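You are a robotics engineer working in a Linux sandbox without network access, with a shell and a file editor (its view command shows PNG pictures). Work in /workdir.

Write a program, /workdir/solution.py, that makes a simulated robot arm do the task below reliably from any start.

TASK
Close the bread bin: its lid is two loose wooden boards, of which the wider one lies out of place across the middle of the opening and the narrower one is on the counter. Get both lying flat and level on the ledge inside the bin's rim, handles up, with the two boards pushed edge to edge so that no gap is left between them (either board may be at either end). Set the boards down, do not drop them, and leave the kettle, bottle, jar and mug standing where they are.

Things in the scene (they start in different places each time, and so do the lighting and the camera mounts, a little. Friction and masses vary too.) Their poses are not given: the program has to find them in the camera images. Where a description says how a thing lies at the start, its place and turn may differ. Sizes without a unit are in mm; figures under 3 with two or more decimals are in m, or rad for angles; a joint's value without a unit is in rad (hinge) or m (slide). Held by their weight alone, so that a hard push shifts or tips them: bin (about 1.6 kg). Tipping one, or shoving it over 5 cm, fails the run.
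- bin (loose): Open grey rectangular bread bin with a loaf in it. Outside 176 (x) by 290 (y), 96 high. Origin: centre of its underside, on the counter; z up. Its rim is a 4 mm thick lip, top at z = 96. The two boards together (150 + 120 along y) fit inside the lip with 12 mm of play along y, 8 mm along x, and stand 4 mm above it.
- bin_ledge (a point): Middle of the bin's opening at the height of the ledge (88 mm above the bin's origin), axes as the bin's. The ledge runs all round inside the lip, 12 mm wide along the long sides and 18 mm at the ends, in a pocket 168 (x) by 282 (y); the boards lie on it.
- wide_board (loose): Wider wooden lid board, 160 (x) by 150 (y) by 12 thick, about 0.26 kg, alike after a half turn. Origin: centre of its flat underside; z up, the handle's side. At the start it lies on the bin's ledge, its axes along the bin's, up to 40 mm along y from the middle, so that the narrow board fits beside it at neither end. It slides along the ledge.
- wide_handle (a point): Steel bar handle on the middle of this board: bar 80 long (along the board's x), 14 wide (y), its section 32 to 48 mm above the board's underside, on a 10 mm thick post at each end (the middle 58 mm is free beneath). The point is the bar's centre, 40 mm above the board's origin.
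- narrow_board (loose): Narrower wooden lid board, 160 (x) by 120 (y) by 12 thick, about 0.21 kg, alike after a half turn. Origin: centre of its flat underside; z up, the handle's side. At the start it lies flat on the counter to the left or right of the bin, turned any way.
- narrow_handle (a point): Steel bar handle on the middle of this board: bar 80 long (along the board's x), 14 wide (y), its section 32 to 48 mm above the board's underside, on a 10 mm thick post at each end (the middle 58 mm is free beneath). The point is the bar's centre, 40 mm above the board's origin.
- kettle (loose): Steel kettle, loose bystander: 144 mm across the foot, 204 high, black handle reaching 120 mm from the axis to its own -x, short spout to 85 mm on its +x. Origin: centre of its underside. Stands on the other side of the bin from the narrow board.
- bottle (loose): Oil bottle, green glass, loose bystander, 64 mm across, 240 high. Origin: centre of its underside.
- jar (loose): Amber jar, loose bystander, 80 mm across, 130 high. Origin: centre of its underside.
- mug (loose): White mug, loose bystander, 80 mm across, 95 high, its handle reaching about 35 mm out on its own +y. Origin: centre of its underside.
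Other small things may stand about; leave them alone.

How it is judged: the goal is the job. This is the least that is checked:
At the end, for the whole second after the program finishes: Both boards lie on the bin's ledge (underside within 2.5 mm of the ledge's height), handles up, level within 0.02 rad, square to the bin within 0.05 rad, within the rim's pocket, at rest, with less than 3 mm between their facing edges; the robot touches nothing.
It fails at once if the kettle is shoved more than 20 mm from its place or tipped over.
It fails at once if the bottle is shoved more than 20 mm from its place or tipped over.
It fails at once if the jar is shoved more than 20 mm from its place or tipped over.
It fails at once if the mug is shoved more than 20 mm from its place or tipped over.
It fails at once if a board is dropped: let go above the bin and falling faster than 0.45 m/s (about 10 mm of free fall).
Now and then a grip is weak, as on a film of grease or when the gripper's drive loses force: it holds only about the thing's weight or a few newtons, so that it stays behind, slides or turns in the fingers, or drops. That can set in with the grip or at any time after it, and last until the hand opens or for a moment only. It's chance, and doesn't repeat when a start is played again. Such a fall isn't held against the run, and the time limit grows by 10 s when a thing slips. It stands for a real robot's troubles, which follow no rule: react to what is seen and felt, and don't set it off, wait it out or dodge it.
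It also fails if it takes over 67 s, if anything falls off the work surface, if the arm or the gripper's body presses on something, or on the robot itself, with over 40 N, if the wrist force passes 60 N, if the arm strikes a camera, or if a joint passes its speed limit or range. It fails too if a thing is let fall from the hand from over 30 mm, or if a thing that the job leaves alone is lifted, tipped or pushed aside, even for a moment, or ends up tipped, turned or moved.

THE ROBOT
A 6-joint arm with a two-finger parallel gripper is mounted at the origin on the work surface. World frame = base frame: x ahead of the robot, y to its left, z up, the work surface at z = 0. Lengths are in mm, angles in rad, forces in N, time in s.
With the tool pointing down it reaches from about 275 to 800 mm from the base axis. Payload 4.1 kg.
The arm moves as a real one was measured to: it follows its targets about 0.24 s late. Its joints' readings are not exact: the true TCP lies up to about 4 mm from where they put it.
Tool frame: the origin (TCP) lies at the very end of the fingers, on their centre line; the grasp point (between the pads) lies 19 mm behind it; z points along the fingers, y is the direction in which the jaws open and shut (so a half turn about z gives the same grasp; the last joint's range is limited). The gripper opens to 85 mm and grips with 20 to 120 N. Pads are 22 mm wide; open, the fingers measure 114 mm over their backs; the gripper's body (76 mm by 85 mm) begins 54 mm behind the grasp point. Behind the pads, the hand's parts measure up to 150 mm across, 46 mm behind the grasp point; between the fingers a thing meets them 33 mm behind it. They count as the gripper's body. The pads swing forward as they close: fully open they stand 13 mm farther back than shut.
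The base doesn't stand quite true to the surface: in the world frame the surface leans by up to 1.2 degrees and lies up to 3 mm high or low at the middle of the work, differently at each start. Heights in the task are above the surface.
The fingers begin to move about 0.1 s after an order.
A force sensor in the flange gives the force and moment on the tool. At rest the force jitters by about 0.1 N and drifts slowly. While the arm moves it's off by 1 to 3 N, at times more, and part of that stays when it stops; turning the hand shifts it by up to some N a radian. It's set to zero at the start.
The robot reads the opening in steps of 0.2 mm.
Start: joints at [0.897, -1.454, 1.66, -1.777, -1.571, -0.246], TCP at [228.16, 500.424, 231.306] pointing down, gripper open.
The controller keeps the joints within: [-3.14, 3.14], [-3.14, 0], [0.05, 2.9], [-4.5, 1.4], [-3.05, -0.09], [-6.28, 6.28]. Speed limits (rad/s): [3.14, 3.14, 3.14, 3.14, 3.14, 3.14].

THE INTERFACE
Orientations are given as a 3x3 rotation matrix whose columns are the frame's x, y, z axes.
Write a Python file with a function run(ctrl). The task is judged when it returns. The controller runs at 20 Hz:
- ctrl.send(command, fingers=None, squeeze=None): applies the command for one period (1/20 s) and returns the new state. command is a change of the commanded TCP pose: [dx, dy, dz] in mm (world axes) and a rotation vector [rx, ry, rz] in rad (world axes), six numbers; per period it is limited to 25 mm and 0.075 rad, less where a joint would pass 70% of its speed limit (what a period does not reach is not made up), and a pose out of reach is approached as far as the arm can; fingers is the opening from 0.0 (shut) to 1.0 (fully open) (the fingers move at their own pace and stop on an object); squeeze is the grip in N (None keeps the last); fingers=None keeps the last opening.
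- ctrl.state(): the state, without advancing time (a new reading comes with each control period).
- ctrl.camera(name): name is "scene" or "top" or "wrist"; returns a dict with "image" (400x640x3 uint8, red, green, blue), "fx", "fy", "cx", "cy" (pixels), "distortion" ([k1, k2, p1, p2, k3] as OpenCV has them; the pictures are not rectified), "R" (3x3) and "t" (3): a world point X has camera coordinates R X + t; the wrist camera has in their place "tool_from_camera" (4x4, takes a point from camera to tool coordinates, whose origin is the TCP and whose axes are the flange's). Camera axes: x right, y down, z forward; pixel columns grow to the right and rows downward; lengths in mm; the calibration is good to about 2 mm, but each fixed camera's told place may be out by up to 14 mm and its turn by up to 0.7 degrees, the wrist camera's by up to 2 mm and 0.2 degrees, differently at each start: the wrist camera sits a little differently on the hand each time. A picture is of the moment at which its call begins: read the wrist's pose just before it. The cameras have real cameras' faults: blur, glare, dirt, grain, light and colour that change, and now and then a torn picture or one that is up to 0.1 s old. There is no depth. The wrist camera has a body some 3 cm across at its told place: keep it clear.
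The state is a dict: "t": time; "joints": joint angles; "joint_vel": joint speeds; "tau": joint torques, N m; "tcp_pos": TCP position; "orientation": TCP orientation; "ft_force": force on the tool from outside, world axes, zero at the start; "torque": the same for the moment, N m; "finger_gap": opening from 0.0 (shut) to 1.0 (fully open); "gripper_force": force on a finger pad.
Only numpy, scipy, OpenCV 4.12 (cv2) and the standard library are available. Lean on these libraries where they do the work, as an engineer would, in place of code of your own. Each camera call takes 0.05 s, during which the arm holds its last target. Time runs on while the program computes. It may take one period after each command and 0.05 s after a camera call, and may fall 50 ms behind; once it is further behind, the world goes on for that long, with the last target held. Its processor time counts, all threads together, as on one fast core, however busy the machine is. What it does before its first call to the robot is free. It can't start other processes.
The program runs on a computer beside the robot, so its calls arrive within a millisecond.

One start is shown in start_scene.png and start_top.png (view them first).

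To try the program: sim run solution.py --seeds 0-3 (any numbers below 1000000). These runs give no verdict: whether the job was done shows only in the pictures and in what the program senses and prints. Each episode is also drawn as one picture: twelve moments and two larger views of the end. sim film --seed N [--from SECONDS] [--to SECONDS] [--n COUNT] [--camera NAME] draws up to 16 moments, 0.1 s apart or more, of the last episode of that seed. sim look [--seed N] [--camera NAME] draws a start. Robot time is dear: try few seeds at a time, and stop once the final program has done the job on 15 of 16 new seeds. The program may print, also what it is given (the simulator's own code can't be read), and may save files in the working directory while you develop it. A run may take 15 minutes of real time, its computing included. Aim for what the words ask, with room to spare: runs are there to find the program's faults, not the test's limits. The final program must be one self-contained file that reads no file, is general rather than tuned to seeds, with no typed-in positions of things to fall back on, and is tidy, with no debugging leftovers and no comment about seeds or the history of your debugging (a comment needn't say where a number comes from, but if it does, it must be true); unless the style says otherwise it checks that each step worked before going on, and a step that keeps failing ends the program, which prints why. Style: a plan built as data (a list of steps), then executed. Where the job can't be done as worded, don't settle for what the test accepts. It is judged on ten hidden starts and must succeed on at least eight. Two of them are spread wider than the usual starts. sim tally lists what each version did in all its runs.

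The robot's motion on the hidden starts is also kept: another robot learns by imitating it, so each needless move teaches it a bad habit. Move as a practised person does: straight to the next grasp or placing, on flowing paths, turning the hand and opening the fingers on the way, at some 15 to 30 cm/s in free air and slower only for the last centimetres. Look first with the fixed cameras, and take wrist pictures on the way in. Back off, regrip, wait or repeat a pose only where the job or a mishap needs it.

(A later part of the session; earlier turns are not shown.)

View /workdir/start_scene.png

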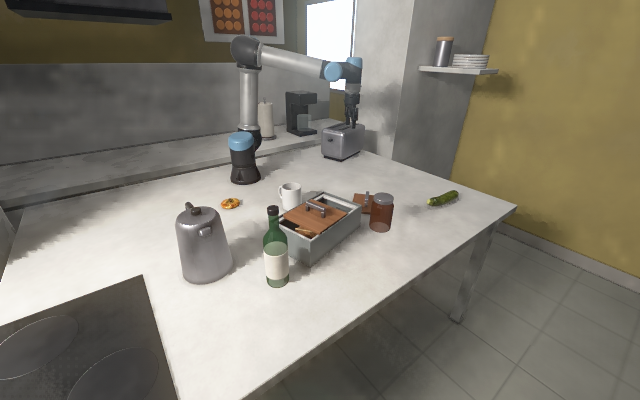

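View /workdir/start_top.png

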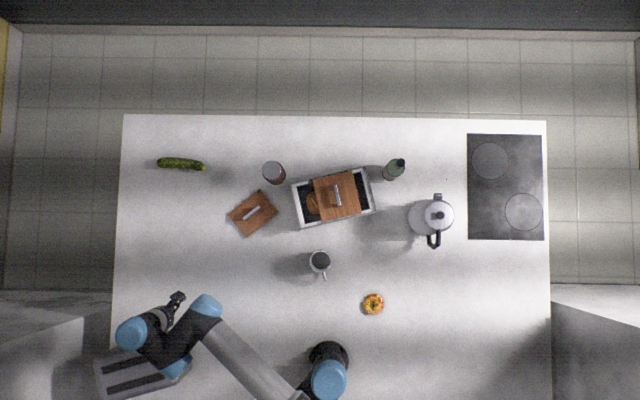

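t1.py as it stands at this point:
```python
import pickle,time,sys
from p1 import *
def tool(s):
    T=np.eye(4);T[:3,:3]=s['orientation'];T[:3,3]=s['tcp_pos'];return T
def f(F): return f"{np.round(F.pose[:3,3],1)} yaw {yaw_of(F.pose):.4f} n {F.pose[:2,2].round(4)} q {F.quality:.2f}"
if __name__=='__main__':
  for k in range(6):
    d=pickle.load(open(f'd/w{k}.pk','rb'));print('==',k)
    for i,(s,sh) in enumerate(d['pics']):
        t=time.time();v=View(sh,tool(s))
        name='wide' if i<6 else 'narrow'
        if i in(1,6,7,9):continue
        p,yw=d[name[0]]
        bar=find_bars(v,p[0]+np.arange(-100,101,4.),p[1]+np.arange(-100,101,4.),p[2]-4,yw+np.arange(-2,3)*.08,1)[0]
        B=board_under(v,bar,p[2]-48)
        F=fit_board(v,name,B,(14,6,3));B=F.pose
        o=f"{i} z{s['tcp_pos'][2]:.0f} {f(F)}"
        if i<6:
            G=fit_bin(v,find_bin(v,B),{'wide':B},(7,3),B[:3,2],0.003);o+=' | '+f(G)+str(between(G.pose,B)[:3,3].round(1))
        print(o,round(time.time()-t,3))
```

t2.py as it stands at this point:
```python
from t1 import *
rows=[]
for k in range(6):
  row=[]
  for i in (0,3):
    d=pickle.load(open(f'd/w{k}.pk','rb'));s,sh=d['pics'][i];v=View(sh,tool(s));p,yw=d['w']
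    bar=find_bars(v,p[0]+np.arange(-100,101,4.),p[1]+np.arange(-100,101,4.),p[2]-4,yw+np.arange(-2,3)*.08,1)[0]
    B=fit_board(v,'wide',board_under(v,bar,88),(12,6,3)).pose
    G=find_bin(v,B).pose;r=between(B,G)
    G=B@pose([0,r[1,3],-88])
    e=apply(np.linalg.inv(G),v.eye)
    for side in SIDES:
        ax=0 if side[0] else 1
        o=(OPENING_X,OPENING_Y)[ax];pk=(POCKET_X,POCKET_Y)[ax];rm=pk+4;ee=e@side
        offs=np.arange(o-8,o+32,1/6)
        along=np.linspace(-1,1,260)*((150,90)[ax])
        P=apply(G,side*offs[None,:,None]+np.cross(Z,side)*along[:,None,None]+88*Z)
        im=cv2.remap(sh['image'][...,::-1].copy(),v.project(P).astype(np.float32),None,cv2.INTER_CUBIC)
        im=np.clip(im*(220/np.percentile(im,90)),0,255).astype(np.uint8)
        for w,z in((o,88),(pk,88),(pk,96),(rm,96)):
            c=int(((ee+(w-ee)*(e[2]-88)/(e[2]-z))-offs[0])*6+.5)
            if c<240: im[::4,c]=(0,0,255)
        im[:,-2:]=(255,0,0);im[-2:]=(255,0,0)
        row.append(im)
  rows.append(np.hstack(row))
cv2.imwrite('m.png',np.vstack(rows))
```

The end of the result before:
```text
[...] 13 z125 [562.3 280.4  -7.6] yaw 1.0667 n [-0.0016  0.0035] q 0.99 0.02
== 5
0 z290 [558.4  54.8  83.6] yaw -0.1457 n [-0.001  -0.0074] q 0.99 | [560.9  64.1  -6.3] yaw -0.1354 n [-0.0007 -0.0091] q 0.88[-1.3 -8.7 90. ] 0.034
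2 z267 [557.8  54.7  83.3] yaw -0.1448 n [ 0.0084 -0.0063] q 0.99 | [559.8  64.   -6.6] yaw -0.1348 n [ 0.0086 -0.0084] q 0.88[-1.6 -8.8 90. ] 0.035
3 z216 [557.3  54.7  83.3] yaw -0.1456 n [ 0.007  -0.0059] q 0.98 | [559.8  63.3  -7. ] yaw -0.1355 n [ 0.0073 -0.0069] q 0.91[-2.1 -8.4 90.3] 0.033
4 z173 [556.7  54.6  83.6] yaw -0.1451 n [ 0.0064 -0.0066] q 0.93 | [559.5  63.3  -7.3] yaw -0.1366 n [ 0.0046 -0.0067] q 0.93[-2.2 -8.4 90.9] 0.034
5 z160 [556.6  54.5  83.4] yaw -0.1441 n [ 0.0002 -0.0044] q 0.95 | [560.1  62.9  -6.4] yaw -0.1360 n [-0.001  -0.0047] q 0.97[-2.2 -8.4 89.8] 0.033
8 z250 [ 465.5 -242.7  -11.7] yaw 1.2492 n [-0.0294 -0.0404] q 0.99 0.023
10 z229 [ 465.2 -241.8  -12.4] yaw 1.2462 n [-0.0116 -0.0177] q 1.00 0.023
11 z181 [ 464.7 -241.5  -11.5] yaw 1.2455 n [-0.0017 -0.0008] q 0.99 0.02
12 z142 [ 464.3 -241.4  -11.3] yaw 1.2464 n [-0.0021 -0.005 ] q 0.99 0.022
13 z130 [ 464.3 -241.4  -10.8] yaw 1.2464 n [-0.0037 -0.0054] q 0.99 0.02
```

```bash
cd /workdir; cat > exp.py <<'E'
import pickle,os
def tool(s):
    T=np.eye(4);T[:3,:3]=s['orientation'];T[:3,3]=s['tcp_pos'];return T
def run(ctrl):
    v=View(ctrl.camera('top'))
    bars=find_bars(v,np.arange(200,900,4.),np.arange(-600,600,4.),90,np.arange(24)*np.pi/24,2)
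    bars.sort(key=lambda b:abs(b[1,3]));B=board_under(v,bars[0],88)
    st={'T':tool(ctrl.state())};pics=[]
    def send(T,f=None,sq=None):
        s=ctrl.send([*(T[:3,3]-st['T'][:3,3]),*rotvec(T[:3,:3]@st['T'][:3,:3].T)],f,sq);st['T']=T;return s
    def go(T,t,f=None,wait=10):
        A=st['T'];r=rotvec(T[:3,:3]@A[:3,:3].T);n=int(t*20)
        for i in range(1,n+1):
            u=i/n;u=u*u*(3-2*u);M=pose(turn=r*u)@A;M[:3,3]=A[:3,3]+(T[:3,3]-A[:3,3])*u;send(M,f)
        for i in range(wait):send(T)
    def look():
        s=ctrl.state();sh=ctrl.camera('wrist');pics.append((s,sh));return View(sh,tool(s))
    def above(B,z,y=0): return facing(pose(B[:3,3],yaw_of(B)*Z)@pose([0,y,z],np.pi*X),np.eye(4))
    def pr(tag,s): print(tag,round(s['t'],2),'cmd',st['T'][:3,3].round(2),s['tcp_pos'].round(2),s['ft_force'].round(1),s['torque'].round(2),round(s['finger_gap']*85,1),round(s['gripper_force'],1))
    go(above(B,190),2.6,.55);v=look();p=B[:3,3]
    B=board_under(v,find_bars(v,p[0]+np.arange(-80,81,4.),p[1]+np.arange(-80,81,4.),132,yaw_of(B)+np.arange(-2,3)*.08,1)[0],88)
    B=fit_board(v,'wide',B,(14,6,3)).pose;print('far',B[:3,3],B[:2,2],yaw_of(B))
    go(above(B,70,30),1.,0);B=fit_board(look(),'wide',B,(6,3)).pose;print('near',B[:3,3],B[:2,2],yaw_of(B))
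    go(above(B,24,30),.6);f0=ctrl.state()['ft_force']
    for i in range(60):
        s=send(moved(st['T'],-.3*Z))
        if s['ft_force'][2]-f0[2]>2:break
    pr('touch',s);print('touch above est top',s['tcp_pos'][2]-B[2,3]-12)
    T=st['T'].copy();T[2,3]=s['tcp_pos'][2]
    for i in range(8):pr(' back',send(T))
    go(above(B,60,30),.5,.55,0);go(above(B,60),.5,wait=3);go(above(B,24),.6)
    for i in range(14):pr('close',send(st['T'],0.,40))
    v=look();F=fit_board(v,'wide',B,(6,3));r=between(v.tool,F.pose);print('inhand',r[:3,3],r[:3,:3].round(4),F.quality)
    go(moved(st['T'],4*Z),.3);pr('up',ctrl.state())
    v=look();F=fit_board(v,'wide',F.pose,(6,3));r=between(v.tool,F.pose);print('inhand',r[:3,3],r[:3,:3].round(4),F.quality)
    f0=ctrl.state()['ft_force']
    for i in range(60):
        s=send(moved(st['T'],-.5*Z));pr('down',s)
        if s['ft_force'][2]-f0[2]>3:break
    T=st['T'].copy();T[2,3]=s['tcp_pos'][2]
    for i in range(8):pr(' back',send(T))
    for i in range(7):pr(' open',send(T,.4))
    pickle.dump(pics,open(f'd/e{len(os.listdir("d"))}.pk','wb'))
E
cat p1.py exp.py > e1.py; sim run e1.py --seeds 0-1
```

```text
seed 0: ran (14.0 s)
  peaks (forces smoothed over 0.04 s; joint_speed as a share of its limit): {'wrist_N': 9.47, 'joint_speed': 0.22}
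  printed:
    far [613.36564732  33.44433995  88.06182667] [-0.00056297 -0.00970201] 2.8234889300727373
    near [612.92354179  34.78445361  84.82759168] [-0.00791465 -0.0012836 ] 2.820646884216837
    touch 7.1 cmd [603.46   6.32 101.33] [603.5    6.33 102.79] [ 5.3 -8.9  5.1] [-0.24  0.22 -0.09] -0.0 2.5
    touch above est top 5.9647981695619166
     back 7.15 cmd [603.46   6.32 102.79] [603.6    6.3  102.73] [ 4.6 -9.   7.9] [-0.21  0.38 -0.11] -0.0 3.9
     back 7.2 cmd [603.46   6.32 102.79] [603.68   6.28 102.72] [ 4.8 -8.9  7.9] [-0.23  0.4  -0.1 ] -0.0 4.0
     back 7.25 cmd [603.46   6.32 102.79] [603.68   6.28 102.76] [ 5.6 -9.2  5.5] [-0.27  0.14 -0.1 ] -0.0 2.9
     back 7.3 cmd [603.46   6.32 102.79] [603.66   6.28 102.8 ] [ 6.7 -9.3  3.9] [-0.31 -0.11 -0.1 ] -0.0 2.0
     back 7.35 cmd [603.46   6.32 102.79] [603.65   6.28 102.83] [ 7.5 -9.3  2.9] [-0.33 -0.28 -0.11] -0.0 1.4
     back 7.4 cmd [603.46   6.32 102.79] [603.65   6.28 102.86] [ 7.8 -9.7  2. ] [-0.35 -0.39 -0.11] -0.0 1.0
     back 7.45 cmd [603.46   6.32 102.79] [603.63   6.28 102.87] [ 8.2 -9.7  1.4] [-0.38 -0.47 -0.12] -0.0 0.7
     back 7.5 cmd [603.46   6.32 102.79] [603.62   6.29 102.87] [ 8.3 -9.9  1. ] [-0.38 -0.52 -0.1 ] 0.0 0.5
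    close 9.8 cmd [612.92  34.78 108.83] [612.91  34.79 108.97] [  7.4 -10.4  -0.1] [-0.37 -0.28 -0.1 ] 46.6 0.0
    close 9.85 cmd [612.92  34.78 108.83] [612.91  34.79 108.92] [  7.6 -10.4   0.4] [-0.38 -0.27 -0.12] 46.6 0.0
    close 9.9 cmd [612.92  34.78 108.83] [612.97  34.87 108.93] [ 7.2 -9.2  0.6] [-0.21 -0.28 -0.13] 40.9 0.0
    close 9.95 cmd [612.92  34.78 108.83] [612.99  34.87 108.95] [ 8.  -9.5  1.4] [-0.13 -0.38 -0.1 ] 33.7 0.4
    close 10.0 cmd [612.92  34.78 108.83] [612.98  34.88 108.94] [ 7.7 -9.8  1.1] [-0.14 -0.36 -0.1 ] 26.0 0.4
    close 10.05 cmd [612.92  34.78 108.83] [612.99  34.87 108.92] [ 7.5 -9.7  1.1] [-0.12 -0.35 -0.11] 18.5 0.4
    close 10.1 cmd [612.92  34.78 108.83] [613.03  34.79 109.02] [  7.7 -11.8   3.4] [-0.42 -0.33 -0.11] 13.4 40.8
    close 10.15 cmd [612.92  34.78 108.83] [613.04  34.77 109.02] [  7.6 -10.8   2.4] [-0.29 -0.35 -0.1 ] 13.4 41.0
    close 10.2 cmd [612.92  34.78 108.83] [613.04  34.76 109.01] [  7.4 -10.8   2.7] [-0.26 -0.32 -0.11] 13.4 41.0
    close 10.25 cmd [612.92  34.78 108.83] [613.04  34.77 109.02] [  7.3 -10.7   2.9] [-0.26 -0.31 -0.1 ] 13.4 41.0
    close 10.3 cmd [612.92  34.78 108.83] [613.04  34.76 109.01] [  7.5 -10.8   2.8] [-0.26 -0.31 -0.12] 13.4 41.0
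    close 10.35 cmd [612.92  34.78 108.83] [613.04  34.76 109.01] [  7.5 -10.8   2.6] [-0.24 -0.31 -0.12] 13.4 41.0
    close 10.4 cmd [612.92  34.78 108.83] [613.04  34.77 109.01] [  7.4 -10.7   2.7] [-0.26 -0.3  -0.11] 13.4 41.0
    close 10.45 cmd [612.92  34.78 108.83] [613.04  34.76 109.02] [  7.5 -10.6   2.6] [-0.25 -0.3  -0.09] 13.4 41.0
    inhand [-0.62409877 -0.51722217 23.98422039] [[-1.0e+00  8.0e-04 -7.6e-03]
     [ 8.0e-04  1.0e+00 -4.0e-04]
     [ 7.6e-03 -4.0e-04 -1.0e+00]] 0.9846153846153847
    up 11.3 cmd [612.92  34.78 112.83] [612.75  34.83 112.46] [  7.1 -10.   -3.6] [-0.34 -0.24 -0.11] 13.4 40.2
    inhand [-0.98924129  0.95105998 22.32913085] [[-0.9999  0.0019 -0.013 ]
     [ 0.0019  1.      0.    ]
     [ 0.013   0.     -0.9999]] 1.0
    down 11.4 cmd [612.92  34.78 112.33] [612.74  34.82 112.5 ] [  7.  -10.   -3.4] [-0.35 -0.25 -0.11] 13.4 40.2
    down 11.45 cmd [612.92  34.78 111.83] [612.74  34.82 112.48] [ 7.  -9.8 -3.8] [-0.35 -0.25 -0.11] 13.4 40.2
    down 11.5 cmd [612.92  34.78 111.33] [612.75  34.82 112.38] [ 7.  -9.8 -4. ] [-0.35 -0.25 -0.12] 13.4 40.2
    down 11.55 cmd [612.92  34.78 110.83] [612.75  34.82 112.17] [ 7.3 -9.6 -3.5] [-0.35 -0.26 -0.11] 13.4 40.2
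    down 11.6 cmd [612.92  34.78 110.33] [612.75  34.82 111.88] [ 7.  -9.7 -3.3] [-0.32 -0.25 -0.1 ] 13.4 40.2
    down 11.65 cmd [612.92  34.78 109.83] [612.75  34.82 111.51] [ 7.3 -9.6 -2.8] [-0.34 -0.26 -0.12] 13.4 40.2
    down 11.7 cmd [612.92  34.78 109.33] [612.75  34.82 111.11] [  7.3 -10.   -3.3] [-0.35 -0.27 -0.11] 13.4 40.2
    down 11.75 cmd [612.92  34.78 108.83] [612.74  34.82 110.68] [  7.7 -10.4  -3.1] [-0.34 -0.27 -0.11] 13.4 40.2
    down 11.8 cmd [612.92  34.78 108.33] [612.75  34.82 110.23] [ 7.8 -9.7 -3. ] [-0.35 -0.28 -0.11] 13.4 40.2
    down 11.85 cmd [612.92  34.78 107.83] [612.74  34.82 109.76] [  7.5 -10.2  -3.1] [-0.35 -0.28 -0.11] 13.4 40.2
    down 11.9 cmd [612.92  34.78 107.33] [612.78  34.81 109.33] [  7.9 -10.4  -1.3] [-0.31 -0.28 -0.11] 13.4 40.6
    down 11.95 cmd [612.92  34.78 106.83] [612.89  34.79 109.01] [  7.  -10.5   3.6] [-0.24  0.01 -0.09] 13.4 41.4
     back 12.0 cmd [612.92  34.78 109.01] [613.09  34.78 108.9 ] [  5.2 -10.    8.9] [-0.13  0.38 -0.11] 13.4 42.0
     back 12.05 cmd [612.92  34.78 109.01] [613.23  34.77 108.91] [  4.9 -10.    9.1] [-0.15  0.41 -0.09] 13.4 42.1
     back 12.1 cmd [612.92  34.78 109.01] [613.22  34.77 108.93] [  6.5 -10.3   5.9] [-0.16 -0.01 -0.11] 13.4 41.8
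     back 12.15 cmd [612.92  34.78 109.01] [613.22  34.77 108.98] [  8.2 -10.3   3.5] [-0.19 -0.41 -0.11] 13.4 41.4
     back 12.2 cmd [612.92  34.78 109.01] [613.21  34.77 109.  ] [  8.9 -10.2   2. ] [-0.18 -0.56 -0.12] 13.4 41.2
     back 12.25 cmd [612.92  34.78 109.01] [613.16  34.78 109.01] [ 8.7 -9.9  1.2] [-0.16 -0.55 -0.13] 13.4 41.1
     back 12.3 cmd [612.92  34.78 109.01] [613.11  34.79 109.02] [ 8.2 -9.8  0.5] [-0.16 -0.52 -0.13] 13.4 41.0
     back 12.35 cmd [612.92  34.78 109.01] [613.07  34.81 109.02] [ 8.5 -9.8  0.3] [-0.15 -0.51 -0.12] 13.4 40.9
     open 12.4 cmd [612.92  34.78 109.01] [613.05  34.81 109.03] [ 8.  -9.7  0.3] [-0.16 -0.52 -0.15] 13.4 40.9
     open 12.45 cmd [612.92  34.78 109.01] [613.03  34.81 109.04] [ 8.1 -9.8  0.2] [-0.16 -0.51 -0.13] 13.4 40.8
     open 12.5 cmd [612.92  34.78 109.01] [612.94  34.8  108.98] [ 8.  -9.7 -0.1] [-0.35 -0.27 -0.11] 19.2 0.0
     open 12.55 cmd [612.92  34.78 109.01] [612.92  34.79 108.98] [ 7.9 -9.8 -0. ] [-0.34 -0.28 -0.11] 26.6 0.0
     open 12.6 cmd [612.92  34.78 109.01] [612.91  34.78 108.98] [ 8.2 -9.8 -0.1] [-0.35 -0.27 -0.12] 33.2 0.0
     open 12.65 cmd [612.92  34.78 109.01] [612.92  34.79 108.98] [ 8.  -9.7 -0.1] [-0.35 -0.28 -0.1 ] 34.1 0.0
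     open 12.7 cmd [612.92  34.78 109.01] [612.91  34.79 108.99] [ 8.  -9.6 -0.3] [-0.35 -0.27 -0.12] 34.1 0.0
seed 1: ran (14.35 s)
  peaks (forces smoothed over 0.04 s; joint_speed as a share of its limit): {'wrist_N': 9.01, 'joint_speed': 0.26}
  printed:
    far [622.12908417 -83.98911096  83.82872682] [0.00384275 0.0019977 ] 0.32710257874468684
    near [620.87159753 -84.27045905  83.96040186] [0.00341936 0.00187811] 0.32870424290729194
    touch 7.45 cmd [611.19 -55.88  98.36] [611.21 -55.88  99.78] [-6.4 -0.6  5. ] [ 0.09  0.42 -0.02] 0.0 2.3
    touch above est top 3.8226234452658048
     back 7.5 cmd [611.19 -55.88  99.78] [611.33 -55.92  99.74] [-7.  -0.3  7.8] [ 0.12  0.54 -0.02] 0.0 3.5
     back 7.55 cmd [611.19 -55.88  99.78] [611.41 -55.94  99.74] [-7.  -0.5  7.8] [ 0.13  0.55 -0.02] 0.0 3.7
     back 7.6 cmd [611.19 -55.88  99.78] [611.41 -55.93  99.77] [-6.  -0.5  5.7] [ 0.07  0.31 -0.01] 0.0 2.6
     back 7.65 cmd [611.19 -55.88  99.78] [611.39 -55.93  99.8 ] [-5.1 -0.9  3.9] [ 0.01  0.06 -0.02] 0.0 1.8
     back 7.7 cmd [611.19 -55.88  99.78] [611.39 -55.93  99.83] [-4.4 -1.1  2.8] [-0.02 -0.1  -0.02] 0.0 1.2
     back 7.75 cmd [611.19 -55.88  99.78] [611.38 -55.91  99.84] [-4.1 -1.3  2.2] [-0.04 -0.23 -0.01] 0.0 0.8
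     back 7.8 cmd [611.19 -55.88  99.78] [611.36 -55.92  99.85] [-4.3 -1.1  2.1] [-0.05 -0.19 -0.01] 0.0 0.6
     back 7.85 cmd [611.19 -55.88  99.78] [611.34 -55.92  99.86] [-4.4 -0.9  1.5] [-0.05 -0.19 -0.  ] 0.0 0.5
    close 10.15 cmd [620.87 -84.27 107.96] [620.87 -84.27 108.12] [-4.8 -1.1  0.2] [-0.02  0.02 -0.01] 46.6 0.0
    close 10.2 cmd [620.87 -84.27 107.96] [620.86 -84.27 108.06] [-4.6 -1.3  0.3] [-0.03  0.01 -0.01] 46.6 0.0
    close 10.25 cmd [620.87 -84.27 107.96] [620.91 -84.34 108.07] [-4.5 -2.7  0.8] [-0.25 -0.02 -0.02] 40.9 0.0
    close 10.3 cmd [620.87 -84.27 107.96] [620.94 -84.37 108.1 ] [-4.5 -2.5  0.5] [-0.31 -0.04 -0.01] 33.7 0.3
    close 10.35 cmd [620.87 -84.27 107.96] [620.92 -84.36 108.07] [-4.7 -2.8  0.7] [-0.31 -0.04 -0.03] 26.0 0.3
    close 10.4 cmd [620.87 -84.27 107.96] [620.92 -84.36 108.06] [-4.4 -2.6  0.6] [-0.31 -0.03 -0.02] 18.5 0.2
    close 10.45 cmd [620.87 -84.27 107.96] [620.98 -84.34 108.17] [-4.2 -1.   0.7] [-0.04 -0.09 -0.03] 13.2 40.8
    close 10.5 cmd [620.87 -84.27 107.96] [620.96 -84.31 108.14] [-4.7 -0.8  1.9] [ 0.    0.05 -0.02] 13.2 41.4
    close 10.55 cmd [620.87 -84.27 107.96] [620.96 -84.32 108.15] [-4.4 -0.8  2.2] [-0.02  0.08 -0.01] 13.2 41.4
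    close 10.6 cmd [620.87 -84.27 107.96] [620.96 -84.31 108.15] [-4.5 -1.   2.2] [-0.02  0.07 -0.01] 13.2 41.4
    close 10.65 cmd [620.87 -84.27 107.96] [620.96 -84.31 108.15] [-4.6 -0.8  2.4] [-0.02  0.09 -0.01] 13.2 41.4
    close 10.7 cmd [620.87 -84.27 107.96] [620.96 -84.31 108.15] [-4.6 -0.9  2.4] [-0.03  0.08 -0.02] 13.2 41.4
    close 10.75 cmd [620.87 -84.27 107.96] [620.95 -84.31 108.14] [-4.5 -0.7  2.4] [-0.03  0.08 -0.01] 13.2 41.4
    close 10.8 cmd [620.87 -84.27 107.96] [620.96 -84.31 108.14] [-4.7 -0.9  2.3] [-0.03  0.09 -0.02] 13.2 41.4
    inhand [-1.27053876 -0.52091858 23.24622629] [[ 9.999e-01 -4.000e-04  1.160e-02]
     [-4.000e-04 -1.000e+00 -1.000e-04]
     [ 1.160e-02  1.000e-04 -9.999e-01]] 0.8461538461538461
    up 11.65 cmd [620.87 -84.27 111.96] [620.71 -84.21 111.6 ] [-4.2 -1.3 -3. ] [-0.02  0.03 -0.01] 13.2 40.7
    inhand [-1.24889891 -1.61115307 21.54830518] [[ 9.999e-01  2.000e-04  1.370e-02]
     [ 2.000e-04 -1.000e+00 -6.000e-04]
     [ 1.370e-02  6.000e-04 -9.999e-01]] 0.8
    down 11.75 cmd [620.87 -84.27 111.46] [620.71 -84.22 111.64] [-4.2 -1.1 -2.9] [-0.04  0.03 -0.  ] 13.2 40.7
    down 11.8 cmd [620.87 -84.27 110.96] [620.72 -84.22 111.64] [-4.4 -1.4 -3. ] [-0.01  0.02 -0.01] 13.2 40.7
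    down 11.85 cmd [620.87 -84.27 110.46] [620.72 -84.22 111.53] [-4.5 -1.6 -2.6] [-0.04  0.02 -0.02] 13.2 40.7
    down 11.9 cmd [620.87 -84.27 109.96] [620.73 -84.22 111.33] [-4.4 -1.2 -2.6] [-0.02  0.04 -0.04] 13.2 40.7
    down 11.95 cmd [620.87 -84.27 109.46] [620.72 -84.22 111.03] [-4.3 -1.6 -2.7] [-0.02  0.03 -0.03] 13.2 40.7
    down 12.0 cmd [620.87 -84.27 108.96] [620.72 -84.22 110.68] [-4.  -1.9 -3.1] [-0.02  0.03 -0.02] 13.2 40.7
    down 12.05 cmd [620.87 -84.27 108.46] [620.72 -84.22 110.28] [-4.2 -1.6 -2.6] [-0.02  0.01 -0.03] 13.2 40.7
    down 12.1 cmd [620.87 -84.27 107.96] [620.72 -84.22 109.84] [-4.1 -1.2 -3. ] [-0.04  0.03 -0.03] 13.2 40.7
    down 12.15 cmd [620.87 -84.27 107.46] [620.72 -84.21 109.38] [-4.4 -1.3 -2.8] [-0.03  0.01 -0.02] 13.2 40.7
    down 12.2 cmd [620.87 -84.27 106.96] [620.71 -84.21 108.9 ] [-4.4 -0.8 -2.7] [-0.03  0.03 -0.02] 13.2 40.7
    down 12.25 cmd [620.87 -84.27 106.46] [620.71 -84.22 108.42] [-4.6 -0.8 -2.5] [-0.02  0.01 -0.02] 13.2 40.7
    down 12.3 cmd [620.87 -84.27 105.96] [620.82 -84.24 108.12] [-6.3 -0.2  6.4] [ 0.12  0.46 -0.02] 13.2 41.9
     back 12.35 cmd [620.87 -84.27 108.12] [621.03 -84.32 108.05] [-6.4 -0.7  9. ] [ 0.17  0.57 -0.02] 13.2 42.3
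     back 12.4 cmd [620.87 -84.27 108.12] [621.16 -84.37 108.03] [-6.8 -0.7  9.8] [ 0.18  0.62 -0.02] 13.2 42.4
     back 12.45 cmd [620.87 -84.27 108.12] [621.17 -84.36 108.07] [-5.4 -0.9  6.9] [ 0.08  0.24 -0.01] 13.2 42.1
     back 12.5 cmd [620.87 -84.27 108.12] [621.16 -84.35 108.1 ] [-4.1 -1.   4.3] [-0.02 -0.12 -0.02] 13.2 41.8
     back 12.55 cmd [620.87 -84.27 108.12] [621.14 -84.35 108.12] [-3.6 -1.2  3.1] [-0.07 -0.24 -0.01] 13.2 41.5
     back 12.6 cmd [620.87 -84.27 108.12] [621.09 -84.34 108.14] [-4.  -1.2  2.5] [-0.09 -0.2  -0.02] 13.2 41.4
     back 12.65 cmd [620.87 -84.27 108.12] [621.04 -84.33 108.15] [-4.  -0.9  2.1] [-0.07 -0.17 -0.01] 13.2 41.3
     back 12.7 cmd [620.87 -84.27 108.12] [621.01 -84.33 108.15] [-4.2 -1.   1.8] [-0.09 -0.16 -0.01] 13.2 41.2
     open 12.75 cmd [620.87 -84.27 108.12] [620.98 -84.32 108.15] [-4.5 -1.2  1.3] [-0.08 -0.16 -0.02] 13.2 41.2
     open 12.8 cmd [620.87 -84.27 108.12] [620.96 -84.31 108.16] [-4.2 -1.   1.2] [-0.09 -0.15 -0.01] 13.2 41.2
     open 12.85 cmd [620.87 -84.27 108.12] [620.88 -84.27 108.08] [-4.5 -0.7  0.8] [-0.02  0.02 -0.02] 19.2 0.0
     open 12.9 cmd [620.87 -84.27 108.12] [620.87 -84.27 108.1 ] [-4.5 -0.7  0.7] [-0.02  0.02 -0.01] 26.4 0.0
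     open 12.95 cmd [620.87 -84.27 108.12] [620.87 -84.28 108.1 ] [-4.8 -0.7  1. ] [-0.01 -0.   -0.04] 33.2 0.0
     open 13.0 cmd [620.87 -84.27 108.12] [620.87 -84.27 108.1 ] [-4.6 -1.1  0.6] [-0.02  0.01 -0.01] 34.1 0.0
     open 13.05 cmd [620.87 -84.27 108.12] [620.87 -84.27 108.11] [-4.8 -1.   0.7] [-0.04  0.01 -0.01] 34.1 0.0
seed 0 drawn, picture: /workdir/pics/film_20_0.png
seed 1 drawn, picture: /workdir/pics/film_20_1.png
2 run
```

```bash
cd /workdir; ls d; cat > t2.py <<'E'
from t1 import *
import glob
rows=[]
for fn in sorted(glob.glob('d/e*.pk')):
    P=pickle.load(open(fn,'rb'))
    rows.append(np.hstack([P[i][1]['image'][...,::-1] for i in(1,2,3)]))
    s,sh=P[3];im=sh['image'][...,::-1]
    rows.append(np.hstack([cv2.resize(im[a:a+50,b:b+80],None,fx=8,fy=8,interpolation=cv2.INTER_CUBIC) for a,b in((50,130),(50,520),(180,160))]))
cv2.imwrite('m.png',np.vstack(rows))
E
python t2.py
```

View /workdir/m.png

```text
c0.pk
c1.pk
c10.pk
c11.pk
c2.pk
c3.pk
c4.pk
c5.pk
c6.pk
c7.pk
c8.pk
c9.pk
e18.pk
e19.pk
w0.pk
w1.pk
w2.pk
w3.pk
w4.pk
w5.pk
```

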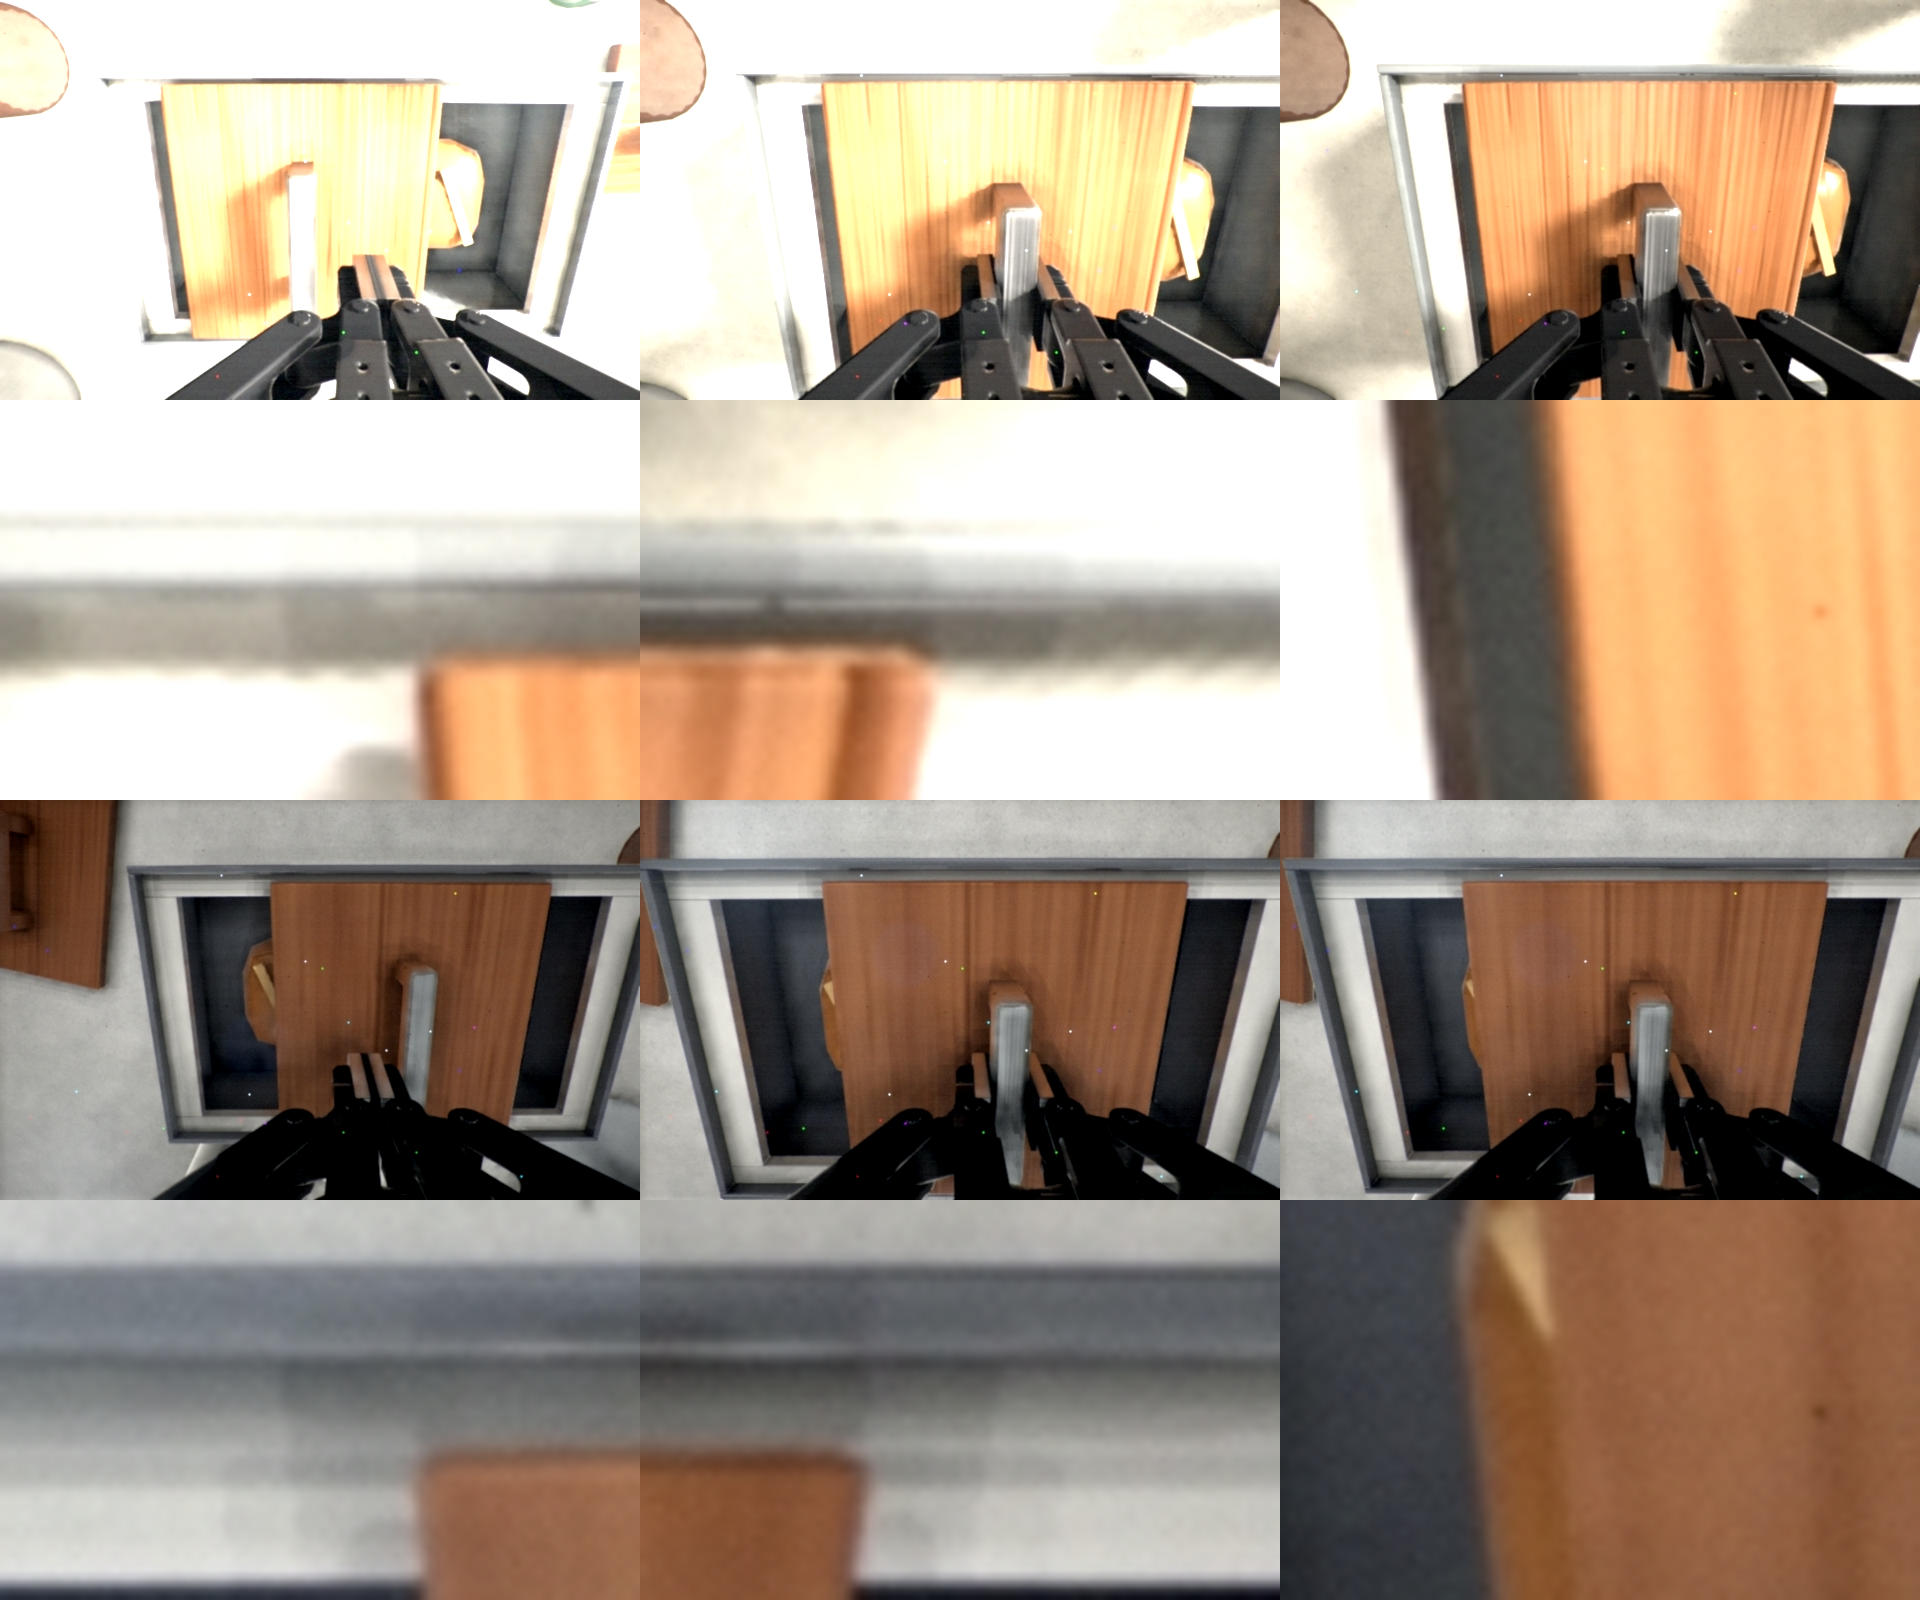

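```bash
cd /workdir; cat > t2.py <<'E'
from t1 import *
import glob,p1
for fn in sorted(glob.glob('d/e*.pk')):
    P=pickle.load(open(fn,'rb'))
    for i in (2,3):
        s,sh=P[i];v=View(sh,tool(s))
        for z in (20,24,28):
            T=v.tool@pose([0,0,z],np.pi*X)
            F=fit_board(v,'wide',T,(6,3));r=between(v.tool,F.pose);print(i,z,r[:3,3].round(2),r[:2,2].round(3),round(F.quality,2))
        for e in visible(v,F.pose,board_edges('wide',F.pose,v.eye),{}):
            o,t=trace_edge(v,F.pose,e,3,.22);print('   ',e.across,e.weight,o.round(1)[::2],t.round(1)[::4])
E
python t2.py
```

```text
2 20 [-0.62 -0.52 23.99] [-0.008 -0.   ] 0.98
2 24 [-0.62 -0.52 23.99] [-0.008 -0.   ] 0.98
2 28 [-0.63 -0.52 23.99] [-0.007 -0.   ] 0.98
    [1. 0. 0.] 1.0 [ 0.3 -0.3 -0.2  0.  -0.  -0.1  0.2  0.3  0.2  0.2  0.1  0.  -0.1 -0.2
 -0.3] [1.  1.  1.  1.  0.8 0.9 1.  1. ]
    [0. 1. 0.] 1.0 [-0.1 -0.   0.   0.   0.   0.1  0.1 -0.  -0.1] [1. 1. 1. 1. 1.]
    [-0. -1. -0.] 1.0 [ 0.1  0.  -0.1 -0.2 -0.2 -0.4 -0.2  0.5  0.7] [1. 1. 1. 1. 1.]
3 20 [-0.99  0.95 22.33] [-0.013  0.   ] 1.0
3 24 [-0.99  0.95 22.33] [-0.013  0.   ] 1.0
3 28 [-0.99  0.95 22.32] [-0.013  0.   ] 1.0
    [1. 0. 0.] 1.0 [ 0.1  0.1 -0.   0.  -0.1 -0.1  0.1  0.2  0.2  0.1  0.  -0.  -0.2 -0.2
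 -0.1] [1. 1. 1. 1. 1. 1. 1. 1.]
    [0. 1. 0.] 1.0 [-0.1  0.  -0.   0.1  0.  -0.   0.1  0.  -0. ] [1. 1. 1. 1. 1.]
    [-0. -1. -0.] 1.0 [-0.2 -0.3 -0.4  0.  -0.1 -0.5  0.9  0.6  0.1] [1.  0.8 1.  1.  1. ]
2 20 [-1.26 -0.5  23.3 ] [0.011 0.   ] 0.83
2 24 [-1.27 -0.51 23.27] [ 0.011 -0.   ] 0.85
2 28 [-1.26 -0.5  23.29] [0.011 0.   ] 0.85
    [1. 0. 0.] 1.0 [ 0.   0.1  0.1  0.   0.1  0.   0.   0.  -0.  -0.  -0.  -0.1 -0.  -0.1
 -0.1] [1. 1. 1. 1. 1. 1. 1. 1.]
    [0. 1. 0.] 1.0 [-0.4  0.9 -0.9 -1.1 -1.1  0.7 -0.3 -0.4 -0.3] [1. 0. 0. 1. 1.]
    [-0. -1. -0.] 1.0 [ 0.  -0.  -0.1 -0.1 -0.   0.1  0.1  0.2 -0.4] [1. 1. 1. 1. 1.]
3 20 [-1.25 -1.63 21.52] [ 0.014 -0.001] 0.8
3 24 [-1.25 -1.64 21.5 ] [ 0.013 -0.001] 0.78
3 28 [-1.25 -1.56 21.61] [ 0.014 -0.001] 0.77
    [1. 0. 0.] 1.0 [ 0.1  0.1  0.2  0.2  0.1  0.1  0.1  0.  -0.  -0.  -0.1 -0.1 -0.1 -0.1
 -0.2] [1. 1. 1. 1. 1. 1. 1. 1.]
    [0. 1. 0.] 1.0 [ 0.   0.6  1.3  1.1  0.7  0.3 -1.5 -1.8 -1.8] [0.3 1.  0.2 1.  1. ]
    [-0. -1. -0.] 1.0 [-0.  -0.1 -0.1  0.  -0.   0.1  0.1  0.2 -0.3] [1. 1. 1. 1. 1.]
```

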